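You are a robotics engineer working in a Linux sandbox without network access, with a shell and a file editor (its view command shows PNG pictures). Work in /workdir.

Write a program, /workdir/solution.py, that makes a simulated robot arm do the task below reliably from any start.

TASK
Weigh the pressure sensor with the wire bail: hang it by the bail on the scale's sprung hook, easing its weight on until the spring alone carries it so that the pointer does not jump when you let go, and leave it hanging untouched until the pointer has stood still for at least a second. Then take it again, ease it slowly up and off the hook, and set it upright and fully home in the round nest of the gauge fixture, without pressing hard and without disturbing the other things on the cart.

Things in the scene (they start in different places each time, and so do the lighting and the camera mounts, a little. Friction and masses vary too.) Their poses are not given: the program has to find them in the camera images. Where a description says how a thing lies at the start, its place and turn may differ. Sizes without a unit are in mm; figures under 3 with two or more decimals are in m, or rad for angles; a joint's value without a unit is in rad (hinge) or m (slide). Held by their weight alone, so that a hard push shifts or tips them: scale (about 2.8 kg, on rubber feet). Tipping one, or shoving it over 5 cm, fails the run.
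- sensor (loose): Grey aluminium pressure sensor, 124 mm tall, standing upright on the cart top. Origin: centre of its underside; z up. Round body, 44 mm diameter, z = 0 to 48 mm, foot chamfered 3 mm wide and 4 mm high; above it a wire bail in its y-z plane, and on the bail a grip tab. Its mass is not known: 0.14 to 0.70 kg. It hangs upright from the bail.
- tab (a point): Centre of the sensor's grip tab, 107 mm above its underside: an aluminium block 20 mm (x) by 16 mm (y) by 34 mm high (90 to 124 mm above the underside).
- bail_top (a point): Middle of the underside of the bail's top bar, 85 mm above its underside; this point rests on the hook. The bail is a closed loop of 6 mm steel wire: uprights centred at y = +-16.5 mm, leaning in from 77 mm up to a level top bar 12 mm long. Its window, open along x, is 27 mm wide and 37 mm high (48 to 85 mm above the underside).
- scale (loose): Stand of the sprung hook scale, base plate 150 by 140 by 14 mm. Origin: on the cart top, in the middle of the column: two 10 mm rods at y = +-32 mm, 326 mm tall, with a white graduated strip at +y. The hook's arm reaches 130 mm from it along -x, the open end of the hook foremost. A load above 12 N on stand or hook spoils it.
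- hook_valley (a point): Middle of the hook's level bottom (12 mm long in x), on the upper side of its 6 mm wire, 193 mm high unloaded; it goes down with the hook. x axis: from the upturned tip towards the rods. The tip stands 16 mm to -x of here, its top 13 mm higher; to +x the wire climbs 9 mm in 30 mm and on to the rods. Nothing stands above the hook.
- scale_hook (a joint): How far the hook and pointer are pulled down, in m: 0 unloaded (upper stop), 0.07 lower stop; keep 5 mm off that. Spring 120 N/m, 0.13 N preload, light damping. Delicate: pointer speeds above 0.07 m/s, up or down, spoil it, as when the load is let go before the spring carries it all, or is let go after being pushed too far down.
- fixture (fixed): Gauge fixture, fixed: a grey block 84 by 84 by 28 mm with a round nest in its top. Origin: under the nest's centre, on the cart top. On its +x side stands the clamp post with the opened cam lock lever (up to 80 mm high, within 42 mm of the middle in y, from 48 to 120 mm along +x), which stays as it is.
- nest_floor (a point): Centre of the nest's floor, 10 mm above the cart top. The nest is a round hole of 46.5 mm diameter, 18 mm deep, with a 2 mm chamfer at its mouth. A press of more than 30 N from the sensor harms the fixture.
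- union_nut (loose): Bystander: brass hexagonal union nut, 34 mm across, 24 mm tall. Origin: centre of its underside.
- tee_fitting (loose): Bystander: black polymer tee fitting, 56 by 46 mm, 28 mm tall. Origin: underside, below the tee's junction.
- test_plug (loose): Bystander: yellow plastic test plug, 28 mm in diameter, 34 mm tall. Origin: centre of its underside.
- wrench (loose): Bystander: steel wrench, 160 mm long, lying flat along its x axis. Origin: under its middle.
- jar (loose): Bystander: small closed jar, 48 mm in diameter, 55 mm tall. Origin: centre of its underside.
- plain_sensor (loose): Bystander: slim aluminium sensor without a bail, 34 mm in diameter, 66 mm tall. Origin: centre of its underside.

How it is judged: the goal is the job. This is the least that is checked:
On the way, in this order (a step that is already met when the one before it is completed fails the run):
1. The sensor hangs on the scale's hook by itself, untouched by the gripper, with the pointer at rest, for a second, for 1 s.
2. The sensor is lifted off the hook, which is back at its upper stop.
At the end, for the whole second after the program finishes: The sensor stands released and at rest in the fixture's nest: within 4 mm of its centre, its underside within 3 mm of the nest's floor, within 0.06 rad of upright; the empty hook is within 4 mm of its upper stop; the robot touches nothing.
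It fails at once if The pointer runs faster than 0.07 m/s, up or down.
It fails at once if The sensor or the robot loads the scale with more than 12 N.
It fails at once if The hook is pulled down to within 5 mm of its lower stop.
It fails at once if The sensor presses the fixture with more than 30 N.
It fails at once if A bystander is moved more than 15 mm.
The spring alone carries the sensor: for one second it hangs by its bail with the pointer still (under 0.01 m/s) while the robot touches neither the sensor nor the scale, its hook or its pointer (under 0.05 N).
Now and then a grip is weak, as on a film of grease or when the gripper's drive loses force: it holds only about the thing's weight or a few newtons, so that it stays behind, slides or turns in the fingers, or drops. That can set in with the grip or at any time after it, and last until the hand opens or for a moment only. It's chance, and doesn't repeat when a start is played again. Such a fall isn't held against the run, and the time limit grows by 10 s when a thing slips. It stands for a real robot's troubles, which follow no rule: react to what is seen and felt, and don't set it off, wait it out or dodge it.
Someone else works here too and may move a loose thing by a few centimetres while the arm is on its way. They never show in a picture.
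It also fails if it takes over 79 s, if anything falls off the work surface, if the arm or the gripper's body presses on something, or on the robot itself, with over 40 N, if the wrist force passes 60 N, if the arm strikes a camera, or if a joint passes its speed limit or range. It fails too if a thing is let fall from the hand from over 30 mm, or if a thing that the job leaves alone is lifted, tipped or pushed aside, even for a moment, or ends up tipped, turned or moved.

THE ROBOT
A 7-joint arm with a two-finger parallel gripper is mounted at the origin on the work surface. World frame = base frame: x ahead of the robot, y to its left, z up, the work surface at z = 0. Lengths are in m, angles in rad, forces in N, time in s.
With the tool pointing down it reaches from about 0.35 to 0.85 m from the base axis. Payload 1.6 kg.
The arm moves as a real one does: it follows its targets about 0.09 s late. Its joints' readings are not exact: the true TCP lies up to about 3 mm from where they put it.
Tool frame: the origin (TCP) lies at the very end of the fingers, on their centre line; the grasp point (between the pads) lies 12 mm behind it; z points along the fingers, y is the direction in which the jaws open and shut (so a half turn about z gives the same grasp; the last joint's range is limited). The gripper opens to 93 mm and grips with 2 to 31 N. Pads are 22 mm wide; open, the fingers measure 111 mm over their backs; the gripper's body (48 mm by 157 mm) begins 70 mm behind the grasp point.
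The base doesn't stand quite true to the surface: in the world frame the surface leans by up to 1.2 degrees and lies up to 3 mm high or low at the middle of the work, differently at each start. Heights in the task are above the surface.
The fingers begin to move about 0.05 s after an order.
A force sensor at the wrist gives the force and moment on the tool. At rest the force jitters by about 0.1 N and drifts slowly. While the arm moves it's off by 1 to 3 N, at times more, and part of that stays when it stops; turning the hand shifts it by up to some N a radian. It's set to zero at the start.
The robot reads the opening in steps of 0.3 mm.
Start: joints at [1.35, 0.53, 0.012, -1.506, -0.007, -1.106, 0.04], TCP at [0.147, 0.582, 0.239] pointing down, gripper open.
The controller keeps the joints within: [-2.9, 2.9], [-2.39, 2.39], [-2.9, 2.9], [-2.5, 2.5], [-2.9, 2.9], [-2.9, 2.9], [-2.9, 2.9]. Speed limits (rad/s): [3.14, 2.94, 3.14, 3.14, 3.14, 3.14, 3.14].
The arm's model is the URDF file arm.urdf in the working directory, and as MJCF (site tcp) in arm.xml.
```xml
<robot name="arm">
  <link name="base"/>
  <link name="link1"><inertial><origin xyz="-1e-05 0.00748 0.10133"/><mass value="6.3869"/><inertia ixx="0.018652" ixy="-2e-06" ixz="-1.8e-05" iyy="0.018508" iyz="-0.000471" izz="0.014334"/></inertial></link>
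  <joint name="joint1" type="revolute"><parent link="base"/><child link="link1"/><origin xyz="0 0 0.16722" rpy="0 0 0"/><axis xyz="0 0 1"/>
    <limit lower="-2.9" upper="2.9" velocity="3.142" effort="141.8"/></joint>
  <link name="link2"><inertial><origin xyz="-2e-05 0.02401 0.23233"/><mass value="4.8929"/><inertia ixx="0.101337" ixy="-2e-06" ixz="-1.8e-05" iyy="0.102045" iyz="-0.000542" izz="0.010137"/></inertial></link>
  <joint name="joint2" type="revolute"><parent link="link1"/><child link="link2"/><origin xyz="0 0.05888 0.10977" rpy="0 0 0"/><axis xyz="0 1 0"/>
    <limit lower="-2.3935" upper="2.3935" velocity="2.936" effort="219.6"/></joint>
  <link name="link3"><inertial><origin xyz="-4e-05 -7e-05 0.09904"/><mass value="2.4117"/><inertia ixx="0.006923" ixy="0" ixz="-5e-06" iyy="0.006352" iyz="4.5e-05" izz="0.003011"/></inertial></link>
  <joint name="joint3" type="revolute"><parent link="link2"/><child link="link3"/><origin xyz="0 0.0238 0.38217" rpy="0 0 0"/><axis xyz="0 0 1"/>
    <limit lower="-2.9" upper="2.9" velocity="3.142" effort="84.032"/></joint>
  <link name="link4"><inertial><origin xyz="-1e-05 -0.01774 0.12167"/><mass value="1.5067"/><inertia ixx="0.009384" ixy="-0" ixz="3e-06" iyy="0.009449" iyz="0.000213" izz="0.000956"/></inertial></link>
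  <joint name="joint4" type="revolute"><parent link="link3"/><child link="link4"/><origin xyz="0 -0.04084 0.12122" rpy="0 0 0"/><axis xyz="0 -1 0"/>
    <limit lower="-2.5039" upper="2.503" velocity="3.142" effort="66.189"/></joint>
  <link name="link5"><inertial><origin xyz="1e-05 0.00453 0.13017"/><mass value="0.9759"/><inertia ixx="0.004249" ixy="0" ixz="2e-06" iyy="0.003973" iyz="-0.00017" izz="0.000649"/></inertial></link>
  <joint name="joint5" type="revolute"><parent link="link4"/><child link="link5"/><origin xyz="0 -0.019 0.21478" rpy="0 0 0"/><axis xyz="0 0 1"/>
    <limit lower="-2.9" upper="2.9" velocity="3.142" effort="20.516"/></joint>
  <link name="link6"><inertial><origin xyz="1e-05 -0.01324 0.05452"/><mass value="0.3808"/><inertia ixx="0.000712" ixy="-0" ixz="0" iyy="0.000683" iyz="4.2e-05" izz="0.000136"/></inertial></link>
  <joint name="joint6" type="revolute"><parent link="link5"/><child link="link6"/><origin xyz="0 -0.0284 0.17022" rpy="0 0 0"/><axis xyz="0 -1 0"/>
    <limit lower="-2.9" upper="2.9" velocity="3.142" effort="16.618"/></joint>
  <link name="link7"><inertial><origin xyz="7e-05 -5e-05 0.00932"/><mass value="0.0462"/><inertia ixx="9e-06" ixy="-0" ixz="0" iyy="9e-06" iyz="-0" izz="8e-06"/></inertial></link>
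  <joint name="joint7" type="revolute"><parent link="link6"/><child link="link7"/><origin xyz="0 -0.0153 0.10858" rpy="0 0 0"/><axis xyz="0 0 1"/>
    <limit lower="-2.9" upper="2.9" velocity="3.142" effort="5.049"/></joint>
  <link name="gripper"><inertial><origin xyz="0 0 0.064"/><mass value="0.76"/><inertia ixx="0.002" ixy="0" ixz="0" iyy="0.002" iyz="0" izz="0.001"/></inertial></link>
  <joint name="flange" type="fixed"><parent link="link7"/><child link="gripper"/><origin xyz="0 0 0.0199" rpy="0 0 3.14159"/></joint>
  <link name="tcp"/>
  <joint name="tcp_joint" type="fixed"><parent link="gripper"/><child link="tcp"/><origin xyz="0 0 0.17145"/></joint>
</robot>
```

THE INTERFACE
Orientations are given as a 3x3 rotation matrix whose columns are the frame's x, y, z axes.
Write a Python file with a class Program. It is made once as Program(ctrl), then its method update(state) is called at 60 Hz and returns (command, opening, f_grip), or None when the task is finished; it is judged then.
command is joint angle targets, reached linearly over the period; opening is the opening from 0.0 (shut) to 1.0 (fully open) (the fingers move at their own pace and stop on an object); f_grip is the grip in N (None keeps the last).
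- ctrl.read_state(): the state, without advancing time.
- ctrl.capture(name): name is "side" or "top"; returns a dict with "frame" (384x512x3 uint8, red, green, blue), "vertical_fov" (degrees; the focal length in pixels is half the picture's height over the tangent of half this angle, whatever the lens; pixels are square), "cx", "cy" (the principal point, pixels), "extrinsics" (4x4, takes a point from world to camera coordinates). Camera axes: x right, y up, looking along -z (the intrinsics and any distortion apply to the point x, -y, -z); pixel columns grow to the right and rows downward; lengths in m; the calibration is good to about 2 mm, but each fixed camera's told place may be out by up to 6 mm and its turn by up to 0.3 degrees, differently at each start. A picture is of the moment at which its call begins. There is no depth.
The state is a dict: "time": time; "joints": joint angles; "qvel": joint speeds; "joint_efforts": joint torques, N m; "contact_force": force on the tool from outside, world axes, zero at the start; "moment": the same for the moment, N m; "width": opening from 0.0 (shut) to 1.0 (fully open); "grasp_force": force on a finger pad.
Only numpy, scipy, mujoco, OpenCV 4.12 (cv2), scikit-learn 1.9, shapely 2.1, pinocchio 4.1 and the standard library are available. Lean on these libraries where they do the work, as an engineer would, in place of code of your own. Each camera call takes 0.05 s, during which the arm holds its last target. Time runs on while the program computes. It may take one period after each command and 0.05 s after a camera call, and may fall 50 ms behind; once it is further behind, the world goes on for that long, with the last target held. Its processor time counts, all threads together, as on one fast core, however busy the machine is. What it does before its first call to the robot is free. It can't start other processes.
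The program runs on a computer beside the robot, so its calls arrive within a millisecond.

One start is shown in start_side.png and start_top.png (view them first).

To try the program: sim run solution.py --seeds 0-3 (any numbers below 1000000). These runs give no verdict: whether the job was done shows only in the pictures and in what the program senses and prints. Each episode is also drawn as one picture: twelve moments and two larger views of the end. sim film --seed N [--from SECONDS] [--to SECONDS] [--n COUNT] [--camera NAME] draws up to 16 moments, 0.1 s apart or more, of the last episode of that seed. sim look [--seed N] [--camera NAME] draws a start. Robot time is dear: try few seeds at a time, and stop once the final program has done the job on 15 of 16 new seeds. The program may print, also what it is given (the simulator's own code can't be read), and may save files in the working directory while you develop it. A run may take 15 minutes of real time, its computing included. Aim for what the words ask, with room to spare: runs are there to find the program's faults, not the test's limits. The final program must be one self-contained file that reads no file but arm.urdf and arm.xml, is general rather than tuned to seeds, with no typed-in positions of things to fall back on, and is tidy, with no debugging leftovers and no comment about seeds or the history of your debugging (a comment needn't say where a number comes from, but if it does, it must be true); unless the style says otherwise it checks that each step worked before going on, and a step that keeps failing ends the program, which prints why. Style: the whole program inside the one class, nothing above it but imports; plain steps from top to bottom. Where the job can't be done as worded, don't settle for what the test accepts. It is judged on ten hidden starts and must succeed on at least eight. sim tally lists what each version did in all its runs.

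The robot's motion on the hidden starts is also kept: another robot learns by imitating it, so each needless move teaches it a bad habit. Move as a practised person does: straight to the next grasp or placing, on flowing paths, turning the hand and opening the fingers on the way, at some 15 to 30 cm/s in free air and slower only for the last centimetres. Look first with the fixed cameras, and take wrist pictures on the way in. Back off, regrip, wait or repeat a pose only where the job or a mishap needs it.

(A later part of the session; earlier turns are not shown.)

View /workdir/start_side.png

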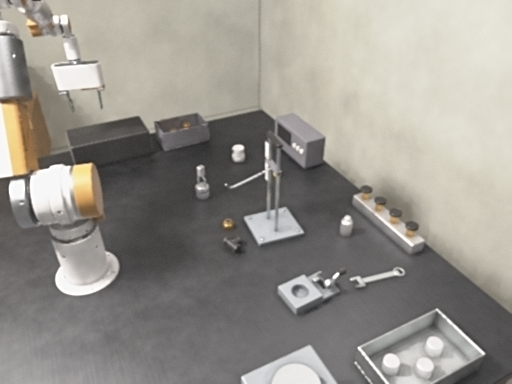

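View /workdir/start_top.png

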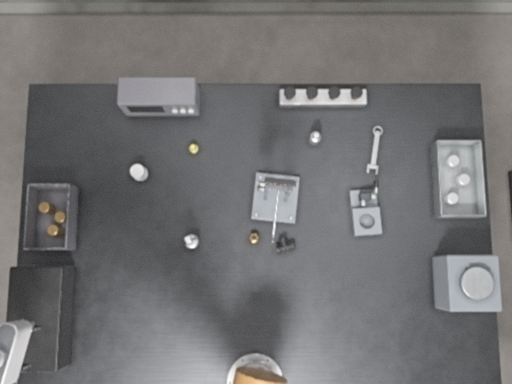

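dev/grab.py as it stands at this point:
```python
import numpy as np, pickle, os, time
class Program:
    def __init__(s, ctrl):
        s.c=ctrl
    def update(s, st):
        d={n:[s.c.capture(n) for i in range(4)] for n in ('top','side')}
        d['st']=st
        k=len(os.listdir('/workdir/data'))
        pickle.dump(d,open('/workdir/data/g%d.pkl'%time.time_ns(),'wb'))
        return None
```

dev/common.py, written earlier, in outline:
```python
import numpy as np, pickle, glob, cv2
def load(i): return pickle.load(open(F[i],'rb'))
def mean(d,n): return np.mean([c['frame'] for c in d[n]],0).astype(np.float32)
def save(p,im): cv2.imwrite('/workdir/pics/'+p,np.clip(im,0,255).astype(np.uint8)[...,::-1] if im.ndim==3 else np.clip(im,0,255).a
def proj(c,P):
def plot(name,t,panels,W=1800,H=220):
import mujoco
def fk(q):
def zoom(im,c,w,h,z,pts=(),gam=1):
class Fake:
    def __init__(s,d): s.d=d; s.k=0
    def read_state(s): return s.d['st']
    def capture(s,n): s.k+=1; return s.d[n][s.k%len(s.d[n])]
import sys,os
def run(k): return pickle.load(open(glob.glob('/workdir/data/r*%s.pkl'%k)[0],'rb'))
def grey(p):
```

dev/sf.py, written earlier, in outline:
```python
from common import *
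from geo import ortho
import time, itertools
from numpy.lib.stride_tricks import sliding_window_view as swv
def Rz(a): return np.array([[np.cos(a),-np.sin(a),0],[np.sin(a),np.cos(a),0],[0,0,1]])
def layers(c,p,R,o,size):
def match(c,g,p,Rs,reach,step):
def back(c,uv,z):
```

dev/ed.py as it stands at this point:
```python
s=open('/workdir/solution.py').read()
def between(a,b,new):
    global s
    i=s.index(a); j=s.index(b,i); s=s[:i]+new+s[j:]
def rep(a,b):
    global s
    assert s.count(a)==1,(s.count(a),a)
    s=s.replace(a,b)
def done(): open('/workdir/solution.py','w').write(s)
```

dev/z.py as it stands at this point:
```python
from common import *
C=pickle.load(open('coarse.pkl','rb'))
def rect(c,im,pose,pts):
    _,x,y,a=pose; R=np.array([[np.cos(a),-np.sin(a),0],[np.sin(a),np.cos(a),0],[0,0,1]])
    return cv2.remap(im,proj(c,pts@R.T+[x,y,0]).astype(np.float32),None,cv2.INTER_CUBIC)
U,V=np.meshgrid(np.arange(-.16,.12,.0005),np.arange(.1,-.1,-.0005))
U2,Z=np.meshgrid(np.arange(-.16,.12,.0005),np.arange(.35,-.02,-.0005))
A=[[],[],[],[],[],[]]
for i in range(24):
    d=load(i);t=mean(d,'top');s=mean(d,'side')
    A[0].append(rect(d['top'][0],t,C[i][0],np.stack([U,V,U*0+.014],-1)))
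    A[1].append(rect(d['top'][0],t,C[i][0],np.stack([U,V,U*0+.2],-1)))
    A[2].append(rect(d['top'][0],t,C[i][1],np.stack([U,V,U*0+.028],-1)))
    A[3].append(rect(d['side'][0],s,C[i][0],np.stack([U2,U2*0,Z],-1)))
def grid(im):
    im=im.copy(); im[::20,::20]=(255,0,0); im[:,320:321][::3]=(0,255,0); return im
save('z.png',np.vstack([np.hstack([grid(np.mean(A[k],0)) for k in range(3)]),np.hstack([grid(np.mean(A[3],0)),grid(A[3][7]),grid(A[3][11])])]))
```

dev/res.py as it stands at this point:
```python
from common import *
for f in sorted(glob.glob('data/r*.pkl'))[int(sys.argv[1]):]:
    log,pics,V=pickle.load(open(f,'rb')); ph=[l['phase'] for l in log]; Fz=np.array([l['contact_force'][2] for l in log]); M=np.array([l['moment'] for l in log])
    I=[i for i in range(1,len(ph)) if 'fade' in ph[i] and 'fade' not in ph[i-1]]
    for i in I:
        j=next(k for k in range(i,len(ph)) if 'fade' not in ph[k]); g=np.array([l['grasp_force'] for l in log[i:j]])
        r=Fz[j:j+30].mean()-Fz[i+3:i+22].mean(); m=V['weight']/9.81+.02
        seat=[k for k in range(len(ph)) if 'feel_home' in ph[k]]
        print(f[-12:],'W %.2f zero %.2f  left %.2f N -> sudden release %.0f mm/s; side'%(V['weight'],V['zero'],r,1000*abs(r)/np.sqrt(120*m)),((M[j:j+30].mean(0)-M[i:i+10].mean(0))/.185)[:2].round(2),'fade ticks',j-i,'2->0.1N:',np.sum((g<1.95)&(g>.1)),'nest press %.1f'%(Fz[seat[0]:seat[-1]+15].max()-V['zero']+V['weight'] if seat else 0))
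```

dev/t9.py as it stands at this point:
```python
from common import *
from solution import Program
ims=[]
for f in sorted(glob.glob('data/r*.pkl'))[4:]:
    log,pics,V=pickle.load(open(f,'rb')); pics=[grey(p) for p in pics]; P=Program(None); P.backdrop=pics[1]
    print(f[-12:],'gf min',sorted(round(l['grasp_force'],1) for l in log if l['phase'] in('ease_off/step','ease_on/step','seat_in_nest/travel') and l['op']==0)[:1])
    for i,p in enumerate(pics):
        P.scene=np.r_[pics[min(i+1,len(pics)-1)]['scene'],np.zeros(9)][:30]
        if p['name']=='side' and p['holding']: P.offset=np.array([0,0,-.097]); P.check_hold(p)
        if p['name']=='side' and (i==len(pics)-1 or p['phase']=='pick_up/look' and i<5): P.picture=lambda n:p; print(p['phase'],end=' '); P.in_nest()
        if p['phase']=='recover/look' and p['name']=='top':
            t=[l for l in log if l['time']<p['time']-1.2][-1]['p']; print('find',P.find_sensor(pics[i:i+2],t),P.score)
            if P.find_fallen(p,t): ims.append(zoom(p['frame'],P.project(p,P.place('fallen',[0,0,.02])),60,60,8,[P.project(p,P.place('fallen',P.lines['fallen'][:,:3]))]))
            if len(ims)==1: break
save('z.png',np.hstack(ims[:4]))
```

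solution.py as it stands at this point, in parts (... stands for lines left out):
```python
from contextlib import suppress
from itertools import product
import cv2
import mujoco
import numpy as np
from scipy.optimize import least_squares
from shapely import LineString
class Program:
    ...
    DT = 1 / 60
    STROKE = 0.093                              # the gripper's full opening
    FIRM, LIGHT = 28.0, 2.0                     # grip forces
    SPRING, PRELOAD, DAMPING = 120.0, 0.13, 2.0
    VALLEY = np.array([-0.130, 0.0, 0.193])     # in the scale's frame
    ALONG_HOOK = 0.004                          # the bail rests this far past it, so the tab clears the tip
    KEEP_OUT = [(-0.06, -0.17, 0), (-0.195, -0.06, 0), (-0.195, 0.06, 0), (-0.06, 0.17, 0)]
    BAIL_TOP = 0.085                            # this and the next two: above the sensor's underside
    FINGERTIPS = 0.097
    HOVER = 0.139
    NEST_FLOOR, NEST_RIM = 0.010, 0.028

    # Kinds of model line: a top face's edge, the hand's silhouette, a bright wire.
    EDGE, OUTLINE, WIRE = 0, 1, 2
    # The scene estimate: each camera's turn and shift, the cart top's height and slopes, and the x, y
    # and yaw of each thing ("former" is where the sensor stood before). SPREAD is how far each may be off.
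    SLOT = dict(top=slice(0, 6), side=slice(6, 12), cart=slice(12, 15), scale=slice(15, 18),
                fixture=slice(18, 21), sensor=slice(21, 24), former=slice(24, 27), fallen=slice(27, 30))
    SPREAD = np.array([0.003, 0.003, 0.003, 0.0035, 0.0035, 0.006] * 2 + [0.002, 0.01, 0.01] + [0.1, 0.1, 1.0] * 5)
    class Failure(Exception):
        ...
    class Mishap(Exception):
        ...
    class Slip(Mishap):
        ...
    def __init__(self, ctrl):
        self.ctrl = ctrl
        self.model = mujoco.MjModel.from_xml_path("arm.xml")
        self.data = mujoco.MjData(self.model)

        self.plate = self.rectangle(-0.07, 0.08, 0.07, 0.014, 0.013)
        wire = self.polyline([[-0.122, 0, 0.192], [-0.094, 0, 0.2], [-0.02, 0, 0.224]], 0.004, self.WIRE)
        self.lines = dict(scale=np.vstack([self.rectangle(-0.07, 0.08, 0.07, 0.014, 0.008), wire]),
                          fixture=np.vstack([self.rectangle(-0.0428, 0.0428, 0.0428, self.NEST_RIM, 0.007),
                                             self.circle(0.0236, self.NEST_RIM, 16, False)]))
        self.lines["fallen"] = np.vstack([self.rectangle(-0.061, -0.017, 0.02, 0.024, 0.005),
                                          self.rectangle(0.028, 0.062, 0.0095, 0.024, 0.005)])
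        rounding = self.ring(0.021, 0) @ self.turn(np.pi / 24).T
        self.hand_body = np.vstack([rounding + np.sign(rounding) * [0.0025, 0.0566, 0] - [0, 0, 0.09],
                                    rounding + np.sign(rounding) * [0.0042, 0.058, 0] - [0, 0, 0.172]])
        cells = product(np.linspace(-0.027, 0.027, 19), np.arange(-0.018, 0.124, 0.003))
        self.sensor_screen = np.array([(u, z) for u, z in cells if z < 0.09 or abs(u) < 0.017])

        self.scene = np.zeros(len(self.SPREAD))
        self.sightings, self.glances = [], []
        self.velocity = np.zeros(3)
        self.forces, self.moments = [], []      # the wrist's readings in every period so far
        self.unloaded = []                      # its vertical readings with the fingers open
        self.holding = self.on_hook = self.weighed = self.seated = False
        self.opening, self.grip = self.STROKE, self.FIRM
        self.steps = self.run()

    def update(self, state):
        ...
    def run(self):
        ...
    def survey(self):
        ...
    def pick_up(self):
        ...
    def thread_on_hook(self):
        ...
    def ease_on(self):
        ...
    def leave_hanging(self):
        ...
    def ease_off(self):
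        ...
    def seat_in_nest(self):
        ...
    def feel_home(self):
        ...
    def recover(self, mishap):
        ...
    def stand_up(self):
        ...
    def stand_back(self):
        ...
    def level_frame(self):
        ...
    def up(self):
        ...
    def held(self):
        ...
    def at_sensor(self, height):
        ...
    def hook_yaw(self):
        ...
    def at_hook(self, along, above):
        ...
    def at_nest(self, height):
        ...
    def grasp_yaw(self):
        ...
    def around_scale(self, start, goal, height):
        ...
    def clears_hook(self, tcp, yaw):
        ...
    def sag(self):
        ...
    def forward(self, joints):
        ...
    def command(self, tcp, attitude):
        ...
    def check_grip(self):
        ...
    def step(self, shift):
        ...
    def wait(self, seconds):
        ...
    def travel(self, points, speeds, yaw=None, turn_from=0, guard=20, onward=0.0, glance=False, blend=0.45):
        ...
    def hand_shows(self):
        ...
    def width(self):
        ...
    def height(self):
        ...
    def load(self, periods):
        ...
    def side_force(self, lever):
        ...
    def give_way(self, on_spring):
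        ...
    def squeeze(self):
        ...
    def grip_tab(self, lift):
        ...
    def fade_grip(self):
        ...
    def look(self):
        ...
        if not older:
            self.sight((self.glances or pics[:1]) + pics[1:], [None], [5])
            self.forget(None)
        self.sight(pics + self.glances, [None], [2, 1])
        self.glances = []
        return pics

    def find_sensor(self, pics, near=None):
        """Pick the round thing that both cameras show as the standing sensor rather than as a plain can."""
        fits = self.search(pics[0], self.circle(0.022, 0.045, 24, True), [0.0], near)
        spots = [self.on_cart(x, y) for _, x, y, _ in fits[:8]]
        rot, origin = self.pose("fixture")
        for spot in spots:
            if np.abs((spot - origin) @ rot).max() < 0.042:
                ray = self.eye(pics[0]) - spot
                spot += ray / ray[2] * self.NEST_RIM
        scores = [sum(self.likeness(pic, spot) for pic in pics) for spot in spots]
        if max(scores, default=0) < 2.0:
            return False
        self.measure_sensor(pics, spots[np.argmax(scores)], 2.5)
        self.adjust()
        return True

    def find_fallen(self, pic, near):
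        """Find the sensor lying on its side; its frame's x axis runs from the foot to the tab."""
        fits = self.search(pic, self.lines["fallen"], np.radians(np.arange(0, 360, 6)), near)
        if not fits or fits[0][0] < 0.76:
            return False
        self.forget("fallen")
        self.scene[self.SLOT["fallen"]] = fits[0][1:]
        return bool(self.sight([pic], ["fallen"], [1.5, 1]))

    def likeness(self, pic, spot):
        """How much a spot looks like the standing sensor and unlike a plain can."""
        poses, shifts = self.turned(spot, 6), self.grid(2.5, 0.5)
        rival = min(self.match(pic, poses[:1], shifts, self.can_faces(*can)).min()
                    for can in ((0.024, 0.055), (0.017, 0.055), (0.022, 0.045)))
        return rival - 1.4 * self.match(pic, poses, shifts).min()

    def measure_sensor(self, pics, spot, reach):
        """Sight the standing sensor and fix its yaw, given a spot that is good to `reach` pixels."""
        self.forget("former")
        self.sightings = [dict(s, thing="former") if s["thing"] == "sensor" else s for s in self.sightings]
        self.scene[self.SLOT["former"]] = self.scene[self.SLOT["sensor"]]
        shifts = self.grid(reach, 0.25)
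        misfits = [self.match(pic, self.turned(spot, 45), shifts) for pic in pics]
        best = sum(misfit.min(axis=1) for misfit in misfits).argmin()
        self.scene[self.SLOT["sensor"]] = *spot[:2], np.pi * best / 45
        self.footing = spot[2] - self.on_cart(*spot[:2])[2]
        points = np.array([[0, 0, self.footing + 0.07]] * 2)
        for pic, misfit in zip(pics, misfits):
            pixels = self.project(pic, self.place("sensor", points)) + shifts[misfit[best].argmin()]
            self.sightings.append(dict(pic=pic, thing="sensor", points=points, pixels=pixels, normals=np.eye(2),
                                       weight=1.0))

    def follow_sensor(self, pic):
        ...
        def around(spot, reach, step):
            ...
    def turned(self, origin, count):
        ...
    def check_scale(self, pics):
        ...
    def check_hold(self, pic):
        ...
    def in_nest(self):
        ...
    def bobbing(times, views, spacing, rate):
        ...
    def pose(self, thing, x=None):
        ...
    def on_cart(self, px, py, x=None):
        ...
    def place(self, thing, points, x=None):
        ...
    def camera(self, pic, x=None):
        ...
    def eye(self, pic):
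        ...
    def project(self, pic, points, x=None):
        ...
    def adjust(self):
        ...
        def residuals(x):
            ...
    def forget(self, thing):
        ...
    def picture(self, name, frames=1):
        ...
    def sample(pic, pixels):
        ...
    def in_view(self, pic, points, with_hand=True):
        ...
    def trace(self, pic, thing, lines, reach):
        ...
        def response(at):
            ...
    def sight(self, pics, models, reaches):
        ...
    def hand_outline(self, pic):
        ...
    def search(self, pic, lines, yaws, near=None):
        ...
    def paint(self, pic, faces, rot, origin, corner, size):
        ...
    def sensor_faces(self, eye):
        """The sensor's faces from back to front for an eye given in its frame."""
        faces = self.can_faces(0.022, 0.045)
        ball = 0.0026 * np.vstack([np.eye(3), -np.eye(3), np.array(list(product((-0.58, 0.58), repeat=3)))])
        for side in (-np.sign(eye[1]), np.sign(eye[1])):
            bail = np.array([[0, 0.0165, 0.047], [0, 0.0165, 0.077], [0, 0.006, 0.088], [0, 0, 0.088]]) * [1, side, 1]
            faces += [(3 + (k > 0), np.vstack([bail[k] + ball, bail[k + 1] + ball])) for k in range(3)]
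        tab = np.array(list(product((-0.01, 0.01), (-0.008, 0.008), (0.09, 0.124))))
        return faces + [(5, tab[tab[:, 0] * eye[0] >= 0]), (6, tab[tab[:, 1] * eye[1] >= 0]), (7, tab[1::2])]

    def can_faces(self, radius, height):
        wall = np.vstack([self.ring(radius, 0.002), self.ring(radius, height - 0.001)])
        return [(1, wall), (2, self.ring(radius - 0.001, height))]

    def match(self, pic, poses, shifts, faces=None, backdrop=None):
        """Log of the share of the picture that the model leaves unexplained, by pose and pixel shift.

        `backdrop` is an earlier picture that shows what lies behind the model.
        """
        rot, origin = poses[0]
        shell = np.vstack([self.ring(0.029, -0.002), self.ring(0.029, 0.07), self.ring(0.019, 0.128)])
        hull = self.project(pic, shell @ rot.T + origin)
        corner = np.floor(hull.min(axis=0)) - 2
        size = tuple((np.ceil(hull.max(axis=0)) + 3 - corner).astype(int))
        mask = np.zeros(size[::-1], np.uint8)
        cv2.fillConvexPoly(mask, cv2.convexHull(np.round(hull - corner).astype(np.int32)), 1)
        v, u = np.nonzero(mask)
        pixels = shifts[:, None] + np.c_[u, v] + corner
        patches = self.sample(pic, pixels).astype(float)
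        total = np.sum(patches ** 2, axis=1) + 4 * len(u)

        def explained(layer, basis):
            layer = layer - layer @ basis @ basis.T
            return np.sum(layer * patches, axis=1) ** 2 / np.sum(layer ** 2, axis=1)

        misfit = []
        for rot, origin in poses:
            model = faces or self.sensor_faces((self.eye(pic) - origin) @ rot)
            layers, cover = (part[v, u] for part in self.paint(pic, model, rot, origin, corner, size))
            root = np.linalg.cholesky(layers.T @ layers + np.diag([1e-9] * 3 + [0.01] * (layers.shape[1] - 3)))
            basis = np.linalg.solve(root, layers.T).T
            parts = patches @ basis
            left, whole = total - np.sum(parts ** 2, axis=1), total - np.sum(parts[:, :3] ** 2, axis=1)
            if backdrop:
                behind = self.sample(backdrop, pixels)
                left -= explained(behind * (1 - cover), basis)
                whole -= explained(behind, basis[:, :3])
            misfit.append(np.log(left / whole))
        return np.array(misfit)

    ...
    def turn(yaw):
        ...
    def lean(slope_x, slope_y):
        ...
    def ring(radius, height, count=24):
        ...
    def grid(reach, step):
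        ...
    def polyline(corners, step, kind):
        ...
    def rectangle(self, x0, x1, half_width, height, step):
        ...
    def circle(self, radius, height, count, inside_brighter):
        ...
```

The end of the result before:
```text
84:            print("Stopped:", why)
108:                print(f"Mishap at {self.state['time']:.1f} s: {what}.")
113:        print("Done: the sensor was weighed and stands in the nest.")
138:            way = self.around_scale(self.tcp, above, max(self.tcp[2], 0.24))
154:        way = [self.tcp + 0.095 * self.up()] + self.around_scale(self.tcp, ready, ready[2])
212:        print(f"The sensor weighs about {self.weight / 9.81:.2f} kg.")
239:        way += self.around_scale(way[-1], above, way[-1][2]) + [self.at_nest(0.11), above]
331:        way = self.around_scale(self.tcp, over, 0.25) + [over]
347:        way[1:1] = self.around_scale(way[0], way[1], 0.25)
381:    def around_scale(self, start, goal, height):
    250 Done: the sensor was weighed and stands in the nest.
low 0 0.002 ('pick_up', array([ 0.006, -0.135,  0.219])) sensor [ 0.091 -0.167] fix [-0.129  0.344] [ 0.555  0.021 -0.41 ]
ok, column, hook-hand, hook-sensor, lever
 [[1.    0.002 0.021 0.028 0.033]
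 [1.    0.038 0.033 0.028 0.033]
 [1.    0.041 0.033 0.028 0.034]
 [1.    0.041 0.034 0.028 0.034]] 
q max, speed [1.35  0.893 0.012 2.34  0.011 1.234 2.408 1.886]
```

```bash
cd /workdir; sed -i 's/range(4)/range(2)/' dev/grab.py; sim run dev/grab.py --seeds 100-147 | grep -c ran; cd dev; cat > t11.py <<'E'
from common import *
from solution import Program
from shapely import LineString,Point
ims=[]
for i in range(len(F)):
    P=Program(Fake(load(i))); P.attitude=np.array([1.32,0,0])
    try: P.survey()
    except Exception as e: print(i,'FAIL',e); continue
    R,t=P.pose('scale'); s=P.pose('sensor')[1]; pics=[x['pic'] for x in P.sightings if x['thing']=='sensor']
    sc=sorted([sum(P.likeness(p,P.on_cart(*f[1:3])) for p in pics) for f in P.search(pics[0],P.circle(.022,.045,24,True),[0.])[:8]])[::-1]
    ya=[P.match(p,P.turned(s,45),P.grid(1,.25)).min(1).argmin()*4 for p in pics]; dy=(ya[0]-ya[1]+90)%180-90
    arm=LineString(P.place('scale',[[-.146,0,.19],[0,0,.19]])[:,:2]); ends=s+np.array([[0,-.056,0],[0,.056,0]])@P.turn(P.grasp_yaw()).T
    d=LineString(ends[:,:2]).distance(arm); z=np.abs(P.scene[:15]/P.SPREAD[:15]).max()
    if d<.08 or sc[0]-sc[1]<.8 or abs(dy)>15 or z>2 or len(P.sightings)<6: print(i,'rel',((s-t)@R)[:2],'yaw rel %.0f'%np.degrees(P.grasp_yaw()-P.hook_yaw()),'body gap %.3f'%d,'scores',np.round(sc[:2],2),'dyaw',dy,'z %.1f'%z,len(P.sightings))
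    if i>=24: ims.append(zoom(pics[0]['frame'],(256,195),256,150,1,[P.project(pics[0],P.place('sensor',P.ring(.035,.05,8)))]+[P.project(pics[0],P.place(k,P.lines[k][::5,:3])) for k in('scale','fixture')]))
save('z.png',np.vstack([np.hstack(ims[k:k+6]) for k in range(0,len(ims)//6*6,6)]))
E
OMP_NUM_THREADS=1 python t11.py
```

View /workdir/pics/z.png

```text
48
2 rel [-0.002 -0.271] yaw rel 90 body gap 0.271 scores [3.46 1.76] dyaw -76 z 1.0 6
4 rel [-0.298  0.146] yaw rel -13 body gap 0.189 scores [2.99 2.59] dyaw 0 z 1.4 6
15 rel [-0.245 -0.035] yaw rel 65 body gap 0.074 scores [3.88 1.24] dyaw -4 z 1.2 6
17 rel [-0.185  0.03 ] yaw rel -13 body gap 0.044 scores [4.72 2.37] dyaw -4 z 1.1 6
20 rel [-0.099  0.167] yaw rel 26 body gap 0.114 scores [2.63 2.39] dyaw -8 z 1.3 6
24 rel [-0.056  0.044] yaw rel -2 body gap 0.000 scores [2.27 1.8 ] dyaw 24 z 1.3 6
41 rel [-0.143 -0.088] yaw rel 66 body gap 0.077 scores [2.08 1.27] dyaw 0 z 1.5 6
44 rel [0.061 0.461] yaw rel 29 body gap 0.420 scores [5.8  1.72] dyaw -16 z 1.1 6
52 rel [-0.143  0.072] yaw rel 58 body gap 0.044 scores [3.65 2.31] dyaw 0 z 1.3 6
59 rel [-0.03   0.124] yaw rel 6 body gap 0.066 scores [4.23 2.35] dyaw 0 z 1.5 6
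61 rel [-0.044  0.203] yaw rel -7 body gap 0.146 scores [3.49 1.05] dyaw 48 z 1.0 6
65 rel [-0.192 -0.318] yaw rel 16 body gap 0.271 scores [4.37 1.93] dyaw -88 z 0.7 6
66 rel [ 0.086 -0.14 ] yaw rel 36 body gap 0.106 scores [1.95 1.87] dyaw 60 z 1.2 6
71 rel [-0.046  0.205] yaw rel -24 body gap 0.154 scores [3.27 2.37] dyaw -40 z 0.9 6
```

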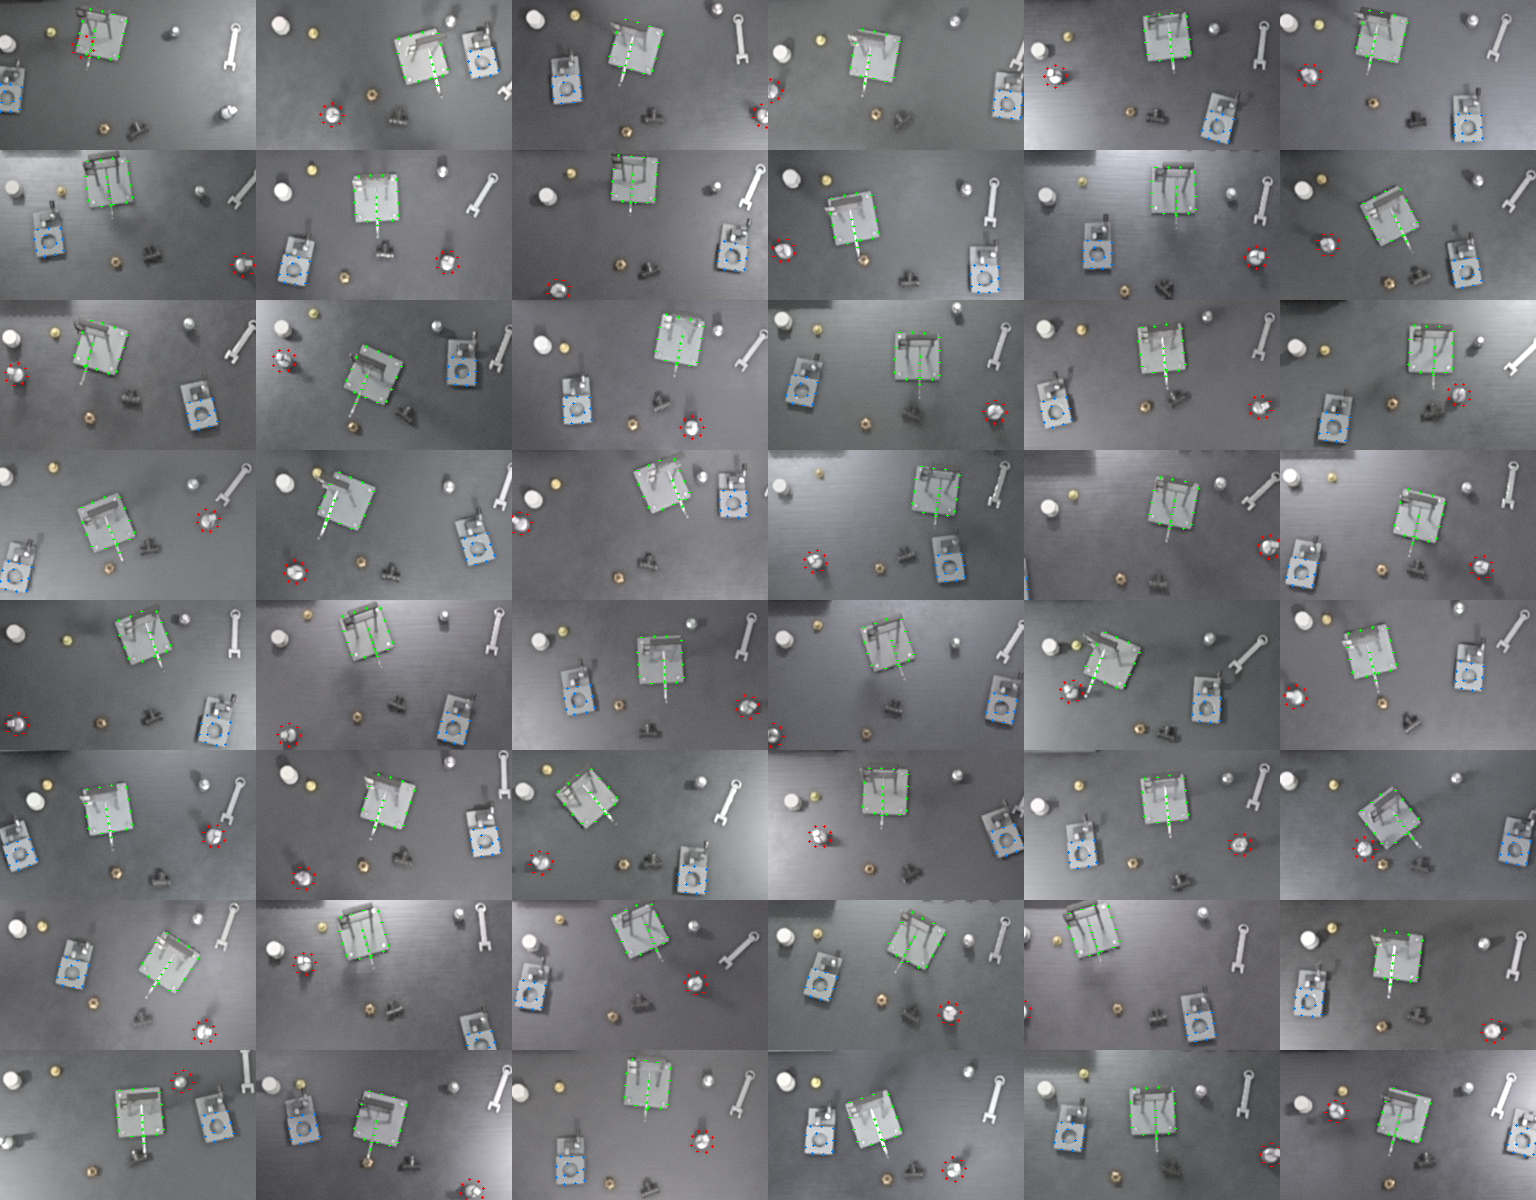

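```bash
cd /workdir/dev; cat > t12.py <<'E'
from common import *
from solution import Program
from sf import back
ims=[]; G={24:(128+230,120+112),66:(128+5,120+92)}
for i in (24,66,41,4,20,2,61,65,71,44,52,59):
    P=Program(Fake(load(i))); P.find_sensor0=P.find_sensor; K={}
    def fs(pics,near=None): K['p']=pics; return P.find_sensor0(pics) or True
    P.find_sensor=fs; P.survey(); pics=K['p']; fits=P.search(pics[0],P.circle(.022,.045,24,True),[0.])
    s=P.on_cart(*back(pics[0],G[i],.045)[:2]) if i in G else P.pose('sensor')[1]
    k=np.argmin([np.hypot(f[1]-s[0],f[2]-s[1]) for f in fits]); print(i,s,'rank',k,np.round(fits[k],3),[round(P.likeness(p,s),2) for p in pics])
    for p in pics:
        cc=P.match(p,P.turned(s,36),P.grid(2.5,.25)).min(1)
        im=zoom(p['frame'],P.project(p,s+[0,0,.06]),32,52,7,[] if i in G else [P.project(p,P.place('sensor',wire(P)))])
        cv2.polylines(im,[np.c_[np.arange(36)*6,360-(cc-cc.min())*150].astype(np.int32)],False,(0,255,0)); cv2.putText(im,'%d %.1f'%(i,cc.min()),(0,15),0,.6,(255,0,255)); ims.append(im)
save('z.png',np.vstack([np.hstack(ims[k:k+8]) for k in(0,8,16)]))
E
OMP_NUM_THREADS=1 python t12.py
```

View /workdir/pics/z.png

```text
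24 [ 0.445 -0.35  -0.004] rank 12 [ 0.52   0.439 -0.358  0.   ] [np.float64(1.63), np.float64(3.07)]
66 [0.497 0.367 0.005] rank 9 [0.559 0.496 0.359 0.   ] [np.float64(1.49), np.float64(2.09)]
41 [ 0.511 -0.171 -0.002] rank 1 [ 0.958  0.511 -0.172  0.   ] [np.float64(1.25), np.float64(0.87)]
4 [0.383 0.311 0.004] rank 1 [0.913 0.382 0.314 0.   ] [np.float64(0.97), np.float64(2.0)]
20 [ 0.506  0.104 -0.001] rank 0 [0.963 0.505 0.104 0.   ] [np.float64(1.93), np.float64(0.78)]
2 [ 0.567 -0.319  0.   ] rank 1 [ 0.885  0.568 -0.322  0.   ] [np.float64(2.51), np.float64(1.02)]
61 [ 0.584  0.241 -0.003] rank 1 [0.909 0.586 0.242 0.   ] [np.float64(2.49), np.float64(1.15)]
65 [ 0.394 -0.263  0.   ] rank 1 [ 0.962  0.394 -0.262  0.   ] [np.float64(1.82), np.float64(2.62)]
71 [0.612 0.211 0.001] rank 1 [0.93  0.616 0.212 0.   ] [np.float64(2.84), np.float64(0.3)]
44 [ 0.566  0.338 -0.004] rank 1 [0.872 0.562 0.335 0.   ] [np.float64(3.04), np.float64(2.45)]
52 [0.519 0.218 0.001] rank 2 [0.818 0.52  0.221 0.   ] [np.float64(1.92), np.float64(1.86)]
59 [ 0.494  0.108 -0.   ] rank 1 [0.965 0.493 0.11  0.   ] [np.float64(1.84), np.float64(2.56)]
```

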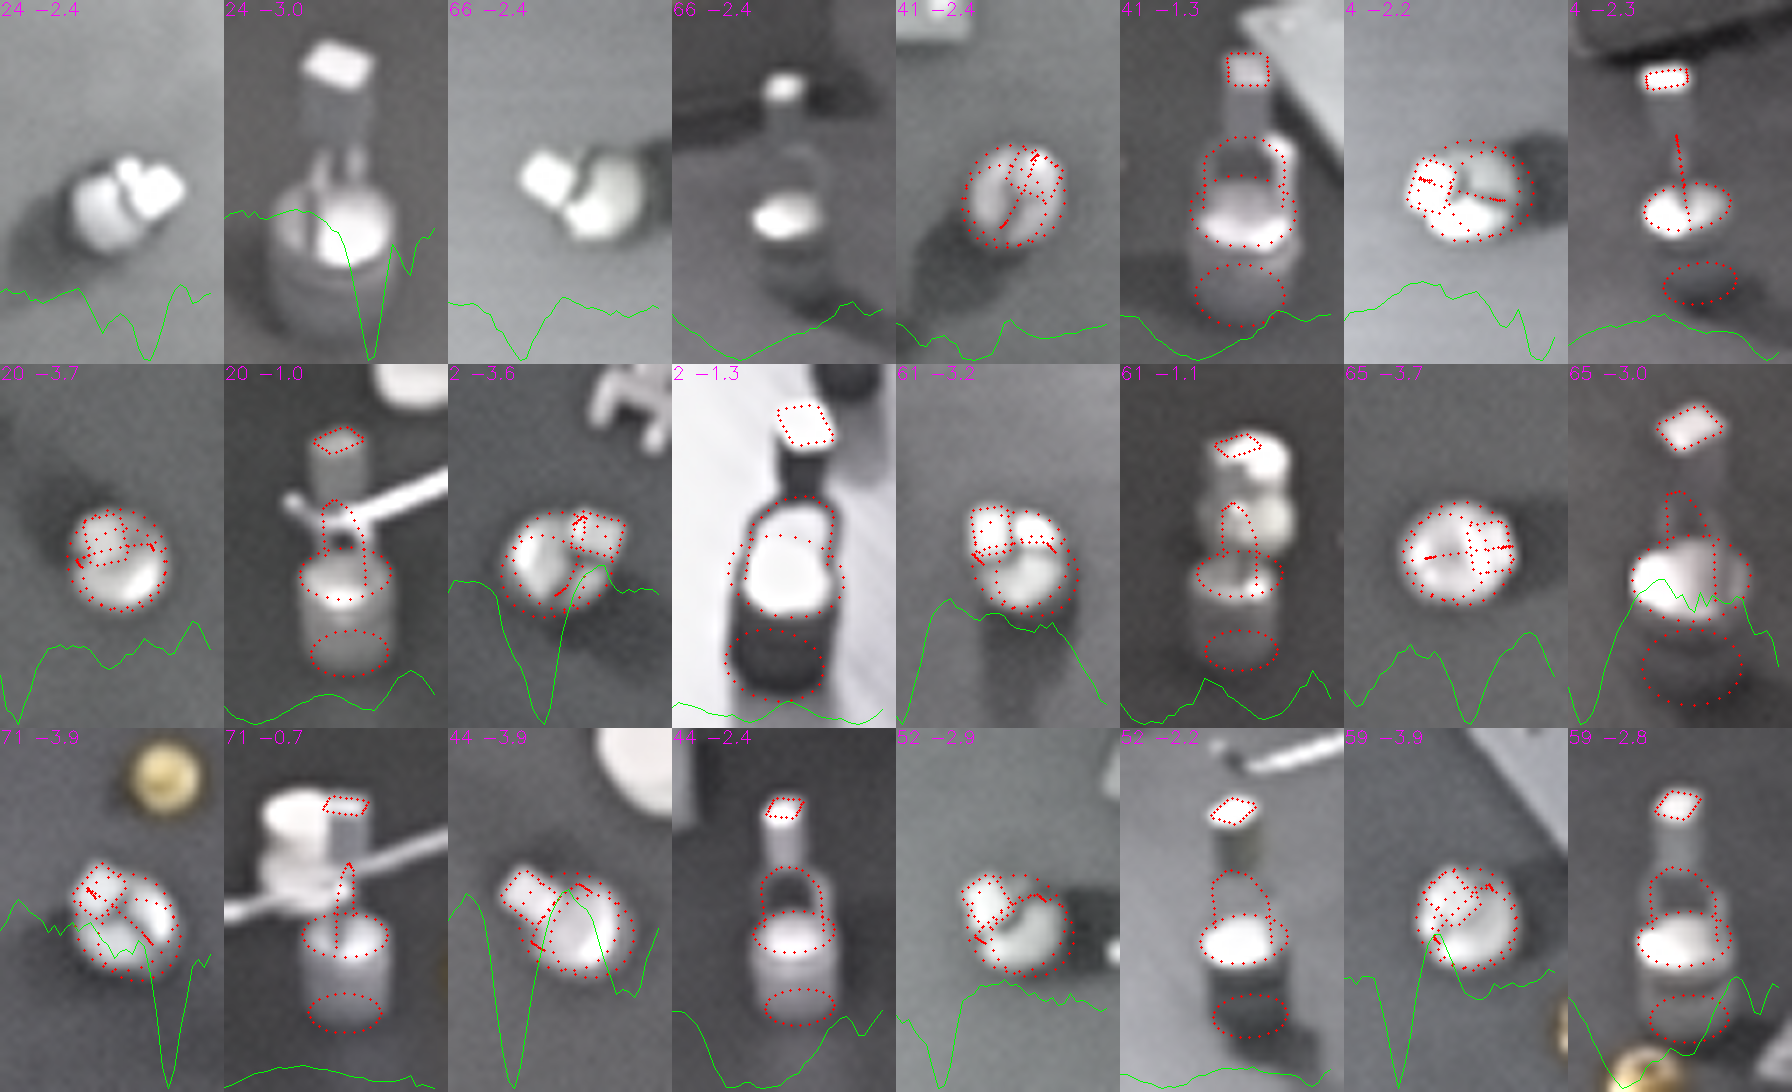

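```bash
cd /workdir/dev; cp ../solution.py v1.py; python - <<'E'
from ed import *
import ed,re
between("    def find_sensor","    def find_fallen",'''    def find_sensor(self, pics):
        """Pick the round thing that both cameras show as the standing sensor rather than as a bystander."""
        top, shifts, guesses = pics[0], self.grid(3, 1), []
        for _, x, y, _ in self.search(top, self.circle(0.022, 0.045, 24, True), [0.0])[:24]:
            spot = self.on_cart(x, y)
            misfit = self.match(top, self.turned(spot, 3), shifts).min(axis=0)
            lid = spot + 0.045 * self.up()
            per_metre = (self.project(top, lid + 0.001 * self.level_frame().T[:2]) - self.project(top, lid)) / 0.001
            spot += self.level_frame()[:, :2] @ np.linalg.solve(per_metre.T, shifts[misfit.argmin()])
            if all(np.linalg.norm(spot - empty) > 0.01 for empty in self.empty_spots):
                guesses.append((misfit.min(), spot))
        spots = [spot for _, spot in sorted(guesses, key=lambda guess: guess[0])[:6]]
        rot, origin = self.pose("fixture")
        for spot in spots:
            if np.abs((spot - origin) @ rot).max() < 0.042:
                ray = self.eye(top) - spot
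                spot += ray / ray[2] * self.NEST_RIM
        scores = [sum(self.likeness(pic, spot) for pic in pics) for spot in spots]
        self.dbg = sorted(zip(scores, map(tuple, spots)), reverse=True)
        if max(scores, default=0) < 1.7:
            return False
        self.measure_sensor(pics, spots[np.argmax(scores)], 2.5)
        self.adjust()
        return True

''')
rep("self.sightings, self.glances = [], []","self.sightings, self.glances, self.empty_spots = [], [], []")
between("    def likeness","    def measure_sensor",'''    def likeness(self, pic, spot):
        """How much a spot looks like the standing sensor and unlike the jar or the plain sensor."""
        poses, shifts = self.turned(spot, 6), self.grid(2.5, 0.5)
        rival = min(self.match(pic, poses[:1], shifts, self.can_faces(*shape)).min() for shape in self.RIVALS)
        return rival - 1.4 * self.match(pic, poses, shifts).min()

''')
rep("    # Kinds of model line","    # Round bystanders, as the radius and top height of each of their steps.\n    RIVALS = [[(0.024, 0.04), (0.021, 0.055)], [(0.017, 0.052), (0.008, 0.066)]]\n    # Kinds of model line")
between("    def can_faces","    def match(",'''    def can_faces(self, *steps):
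        """Wall and lid of each step of a round thing."""
        faces, bottom = [], 0.002
        for radius, top in steps:
            faces.append((len(faces) + 1, np.vstack([self.ring(radius, bottom), self.ring(radius, top - 0.001)])))
            faces.append((len(faces) + 1, self.ring(radius - 0.001, top)))
            bottom = top
        return faces

''')
rep("self.can_faces(0.022, 0.045)","self.can_faces((0.022, 0.045))")
done()
E
cat > t13.py <<'E'
from common import *
from solution import Program
import time
D=[]
for i in range(len(F)):
    P=Program(Fake(load(i))); t=time.time(); P.survey(); t=time.time()-t; pics=[x['pic'] for x in P.sightings if x['thing']=='sensor']
    D.append((P,pics,P.dbg))
    if P.dbg[0][0]-P.dbg[1][0]<1.2 or i in(24,66): print(i,round(t,2),[(round(s,2),np.round(p[:2],2).tolist()) for s,p in P.dbg[:3]])
def ev(R):
    Program.RIVALS=R
    a=np.array([[sum(P.likeness(p,np.array(s[1])) for p in pics) for s in d[:3]] for P,pics,d in D]); m=a[:,0]-a[:,1:].max(1)
    print(R,'true',np.sort(a[:,0])[:3],'false',np.sort(a[:,1:].max(1))[-3:],'margin',np.sort(m)[:4])
ev(Program.RIVALS)
ev([[(.024,.04),(.021,.055)],[(.017,.046),(.009,.062)]])
ev([[(.024,.036),(.019,.043),(.022,.055)],[(.017,.05),(.011,.056),(.007,.066)]])
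ev([[(.024,.036),(.019,.043),(.022,.055)],[(.017,.05),(.011,.056),(.007,.066)],[(.022,.045)]])
E
OMP_NUM_THREADS=1 python t13.py; python - <<'E'
from common import *
for f in sorted(glob.glob('data/r*.pkl')):
    log,pics,V=pickle.load(open(f,'rb')); L=[p for p in pics if p['phase']=='pick_up/look']; nx=[l for l in log if 'close' in l['phase'] or 'grip_tab' in l['phase']]
    if nx: print(f[-12:],round(np.degrees((nx[0]['att'][0]-L[0]['scene'][23]+np.pi/2)%np.pi-np.pi/2)),end='; ')
E
```

```bash
cd /workdir/dev; cat > z.py <<'E'
from common import *
from solution import Program
U,V=np.meshgrid(np.arange(-.06,.06,.00025),np.arange(.1,-.1,-.00025)); A=[[],[],[],[]]
for i in range(0,len(F),2):
    P=Program(Fake(load(i))); P.find_sensor=lambda p:True; P.survey(); pt=P.sightings[0]['pic']
    for a,z in zip(A,(.19,.235,.3,.33)): a.append(P.sample(pt,P.project(pt,P.place('scale',np.stack([U,V,U*0+z],-1)))))
I=[np.repeat((np.mean(a,0)[...,None]-60)*1.7,3,2) for a in A]
for im in I: im[::40,::40]=(255,0,0); im[::4,240]=(0,255,0); im[400,::4]=(0,255,0)
save('z.png',np.hstack(I))
E
OMP_NUM_THREADS=1 python z.py
```

View /workdir/pics/z.png

```text
4 0.66 [(np.float64(2.99), [0.38, 0.31]), (np.float64(2.6), [0.71, -0.19]), (np.float64(2.0), [0.56, -0.62])]
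20 0.66 [(np.float64(2.98), [0.51, 0.1]), (np.float64(2.33), [0.7, -0.18]), (np.float64(1.28), [0.84, 0.18])]
23 0.66 [(np.float64(3.75), [0.58, 0.34]), (np.float64(2.97), [0.69, 0.31]), (np.float64(1.6), [0.88, -0.09])]
24 0.76 [(np.float64(4.59), [0.44, -0.35]), (np.float64(2.36), [0.66, 0.1]), (np.float64(1.22), [0.53, -0.6])]
37 0.69 [(np.float64(2.72), [0.58, 0.29]), (np.float64(2.61), [0.69, 0.31]), (np.float64(1.99), [0.88, -0.09])]
41 0.73 [(np.float64(2.13), [0.51, -0.17]), (np.float64(1.5), [0.51, -0.6]), (np.float64(1.23), [0.35, -0.61])]
52 0.68 [(np.float64(3.38), [0.52, 0.22]), (np.float64(2.9), [0.69, -0.21]), (np.float64(1.2), [0.37, -0.58])]
66 0.68 [(np.float64(3.64), [0.5, 0.36]), (np.float64(2.31), [0.67, -0.17]), (np.float64(1.34), [0.84, 0.22])]
[[(0.024, 0.04), (0.021, 0.055)], [(0.017, 0.052), (0.008, 0.066)]] true [2.171 2.757 2.971] false [2.808 2.871 3.006] margin [0.183 0.31  0.497 0.63 ]
[[(0.024, 0.04), (0.021, 0.055)], [(0.017, 0.046), (0.009, 0.062)]] true [2.159 2.943 3.05 ] false [2.785 2.808 3.138] margin [0.272 0.344 0.351 0.665]
[[(0.024, 0.036), (0.019, 0.043), (0.022, 0.055)], [(0.017, 0.05), (0.011, 0.056), (0.007, 0.066)]] true [2.146 2.84  2.863] false [2.791 2.829 3.131] margin [0.011 0.233 0.373 0.614]
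[[(0.024, 0.036), (0.019, 0.043), (0.022, 0.055)], [(0.017, 0.05), (0.011, 0.056), (0.007, 0.066)], [(0.022, 0.045)]] true [2.143 2.632 2.831] false [2.483 2.609 2.976] margin [0.383 0.414 0.527 0.629]
21757917.pkl 0; 60835960.pkl 0; 91061437.pkl 0; 14044036.pkl 0; 91575795.pkl 4; 76009749.pkl 0; 09393981.pkl -12; 23385948.pkl 0; 38699861.pkl 0; 61342832.pkl 0; 90608347.pkl 0; 25727420.pkl 0; 61079071.pkl 4; 68075196.pkl 0; 50229747.pkl 0;
```

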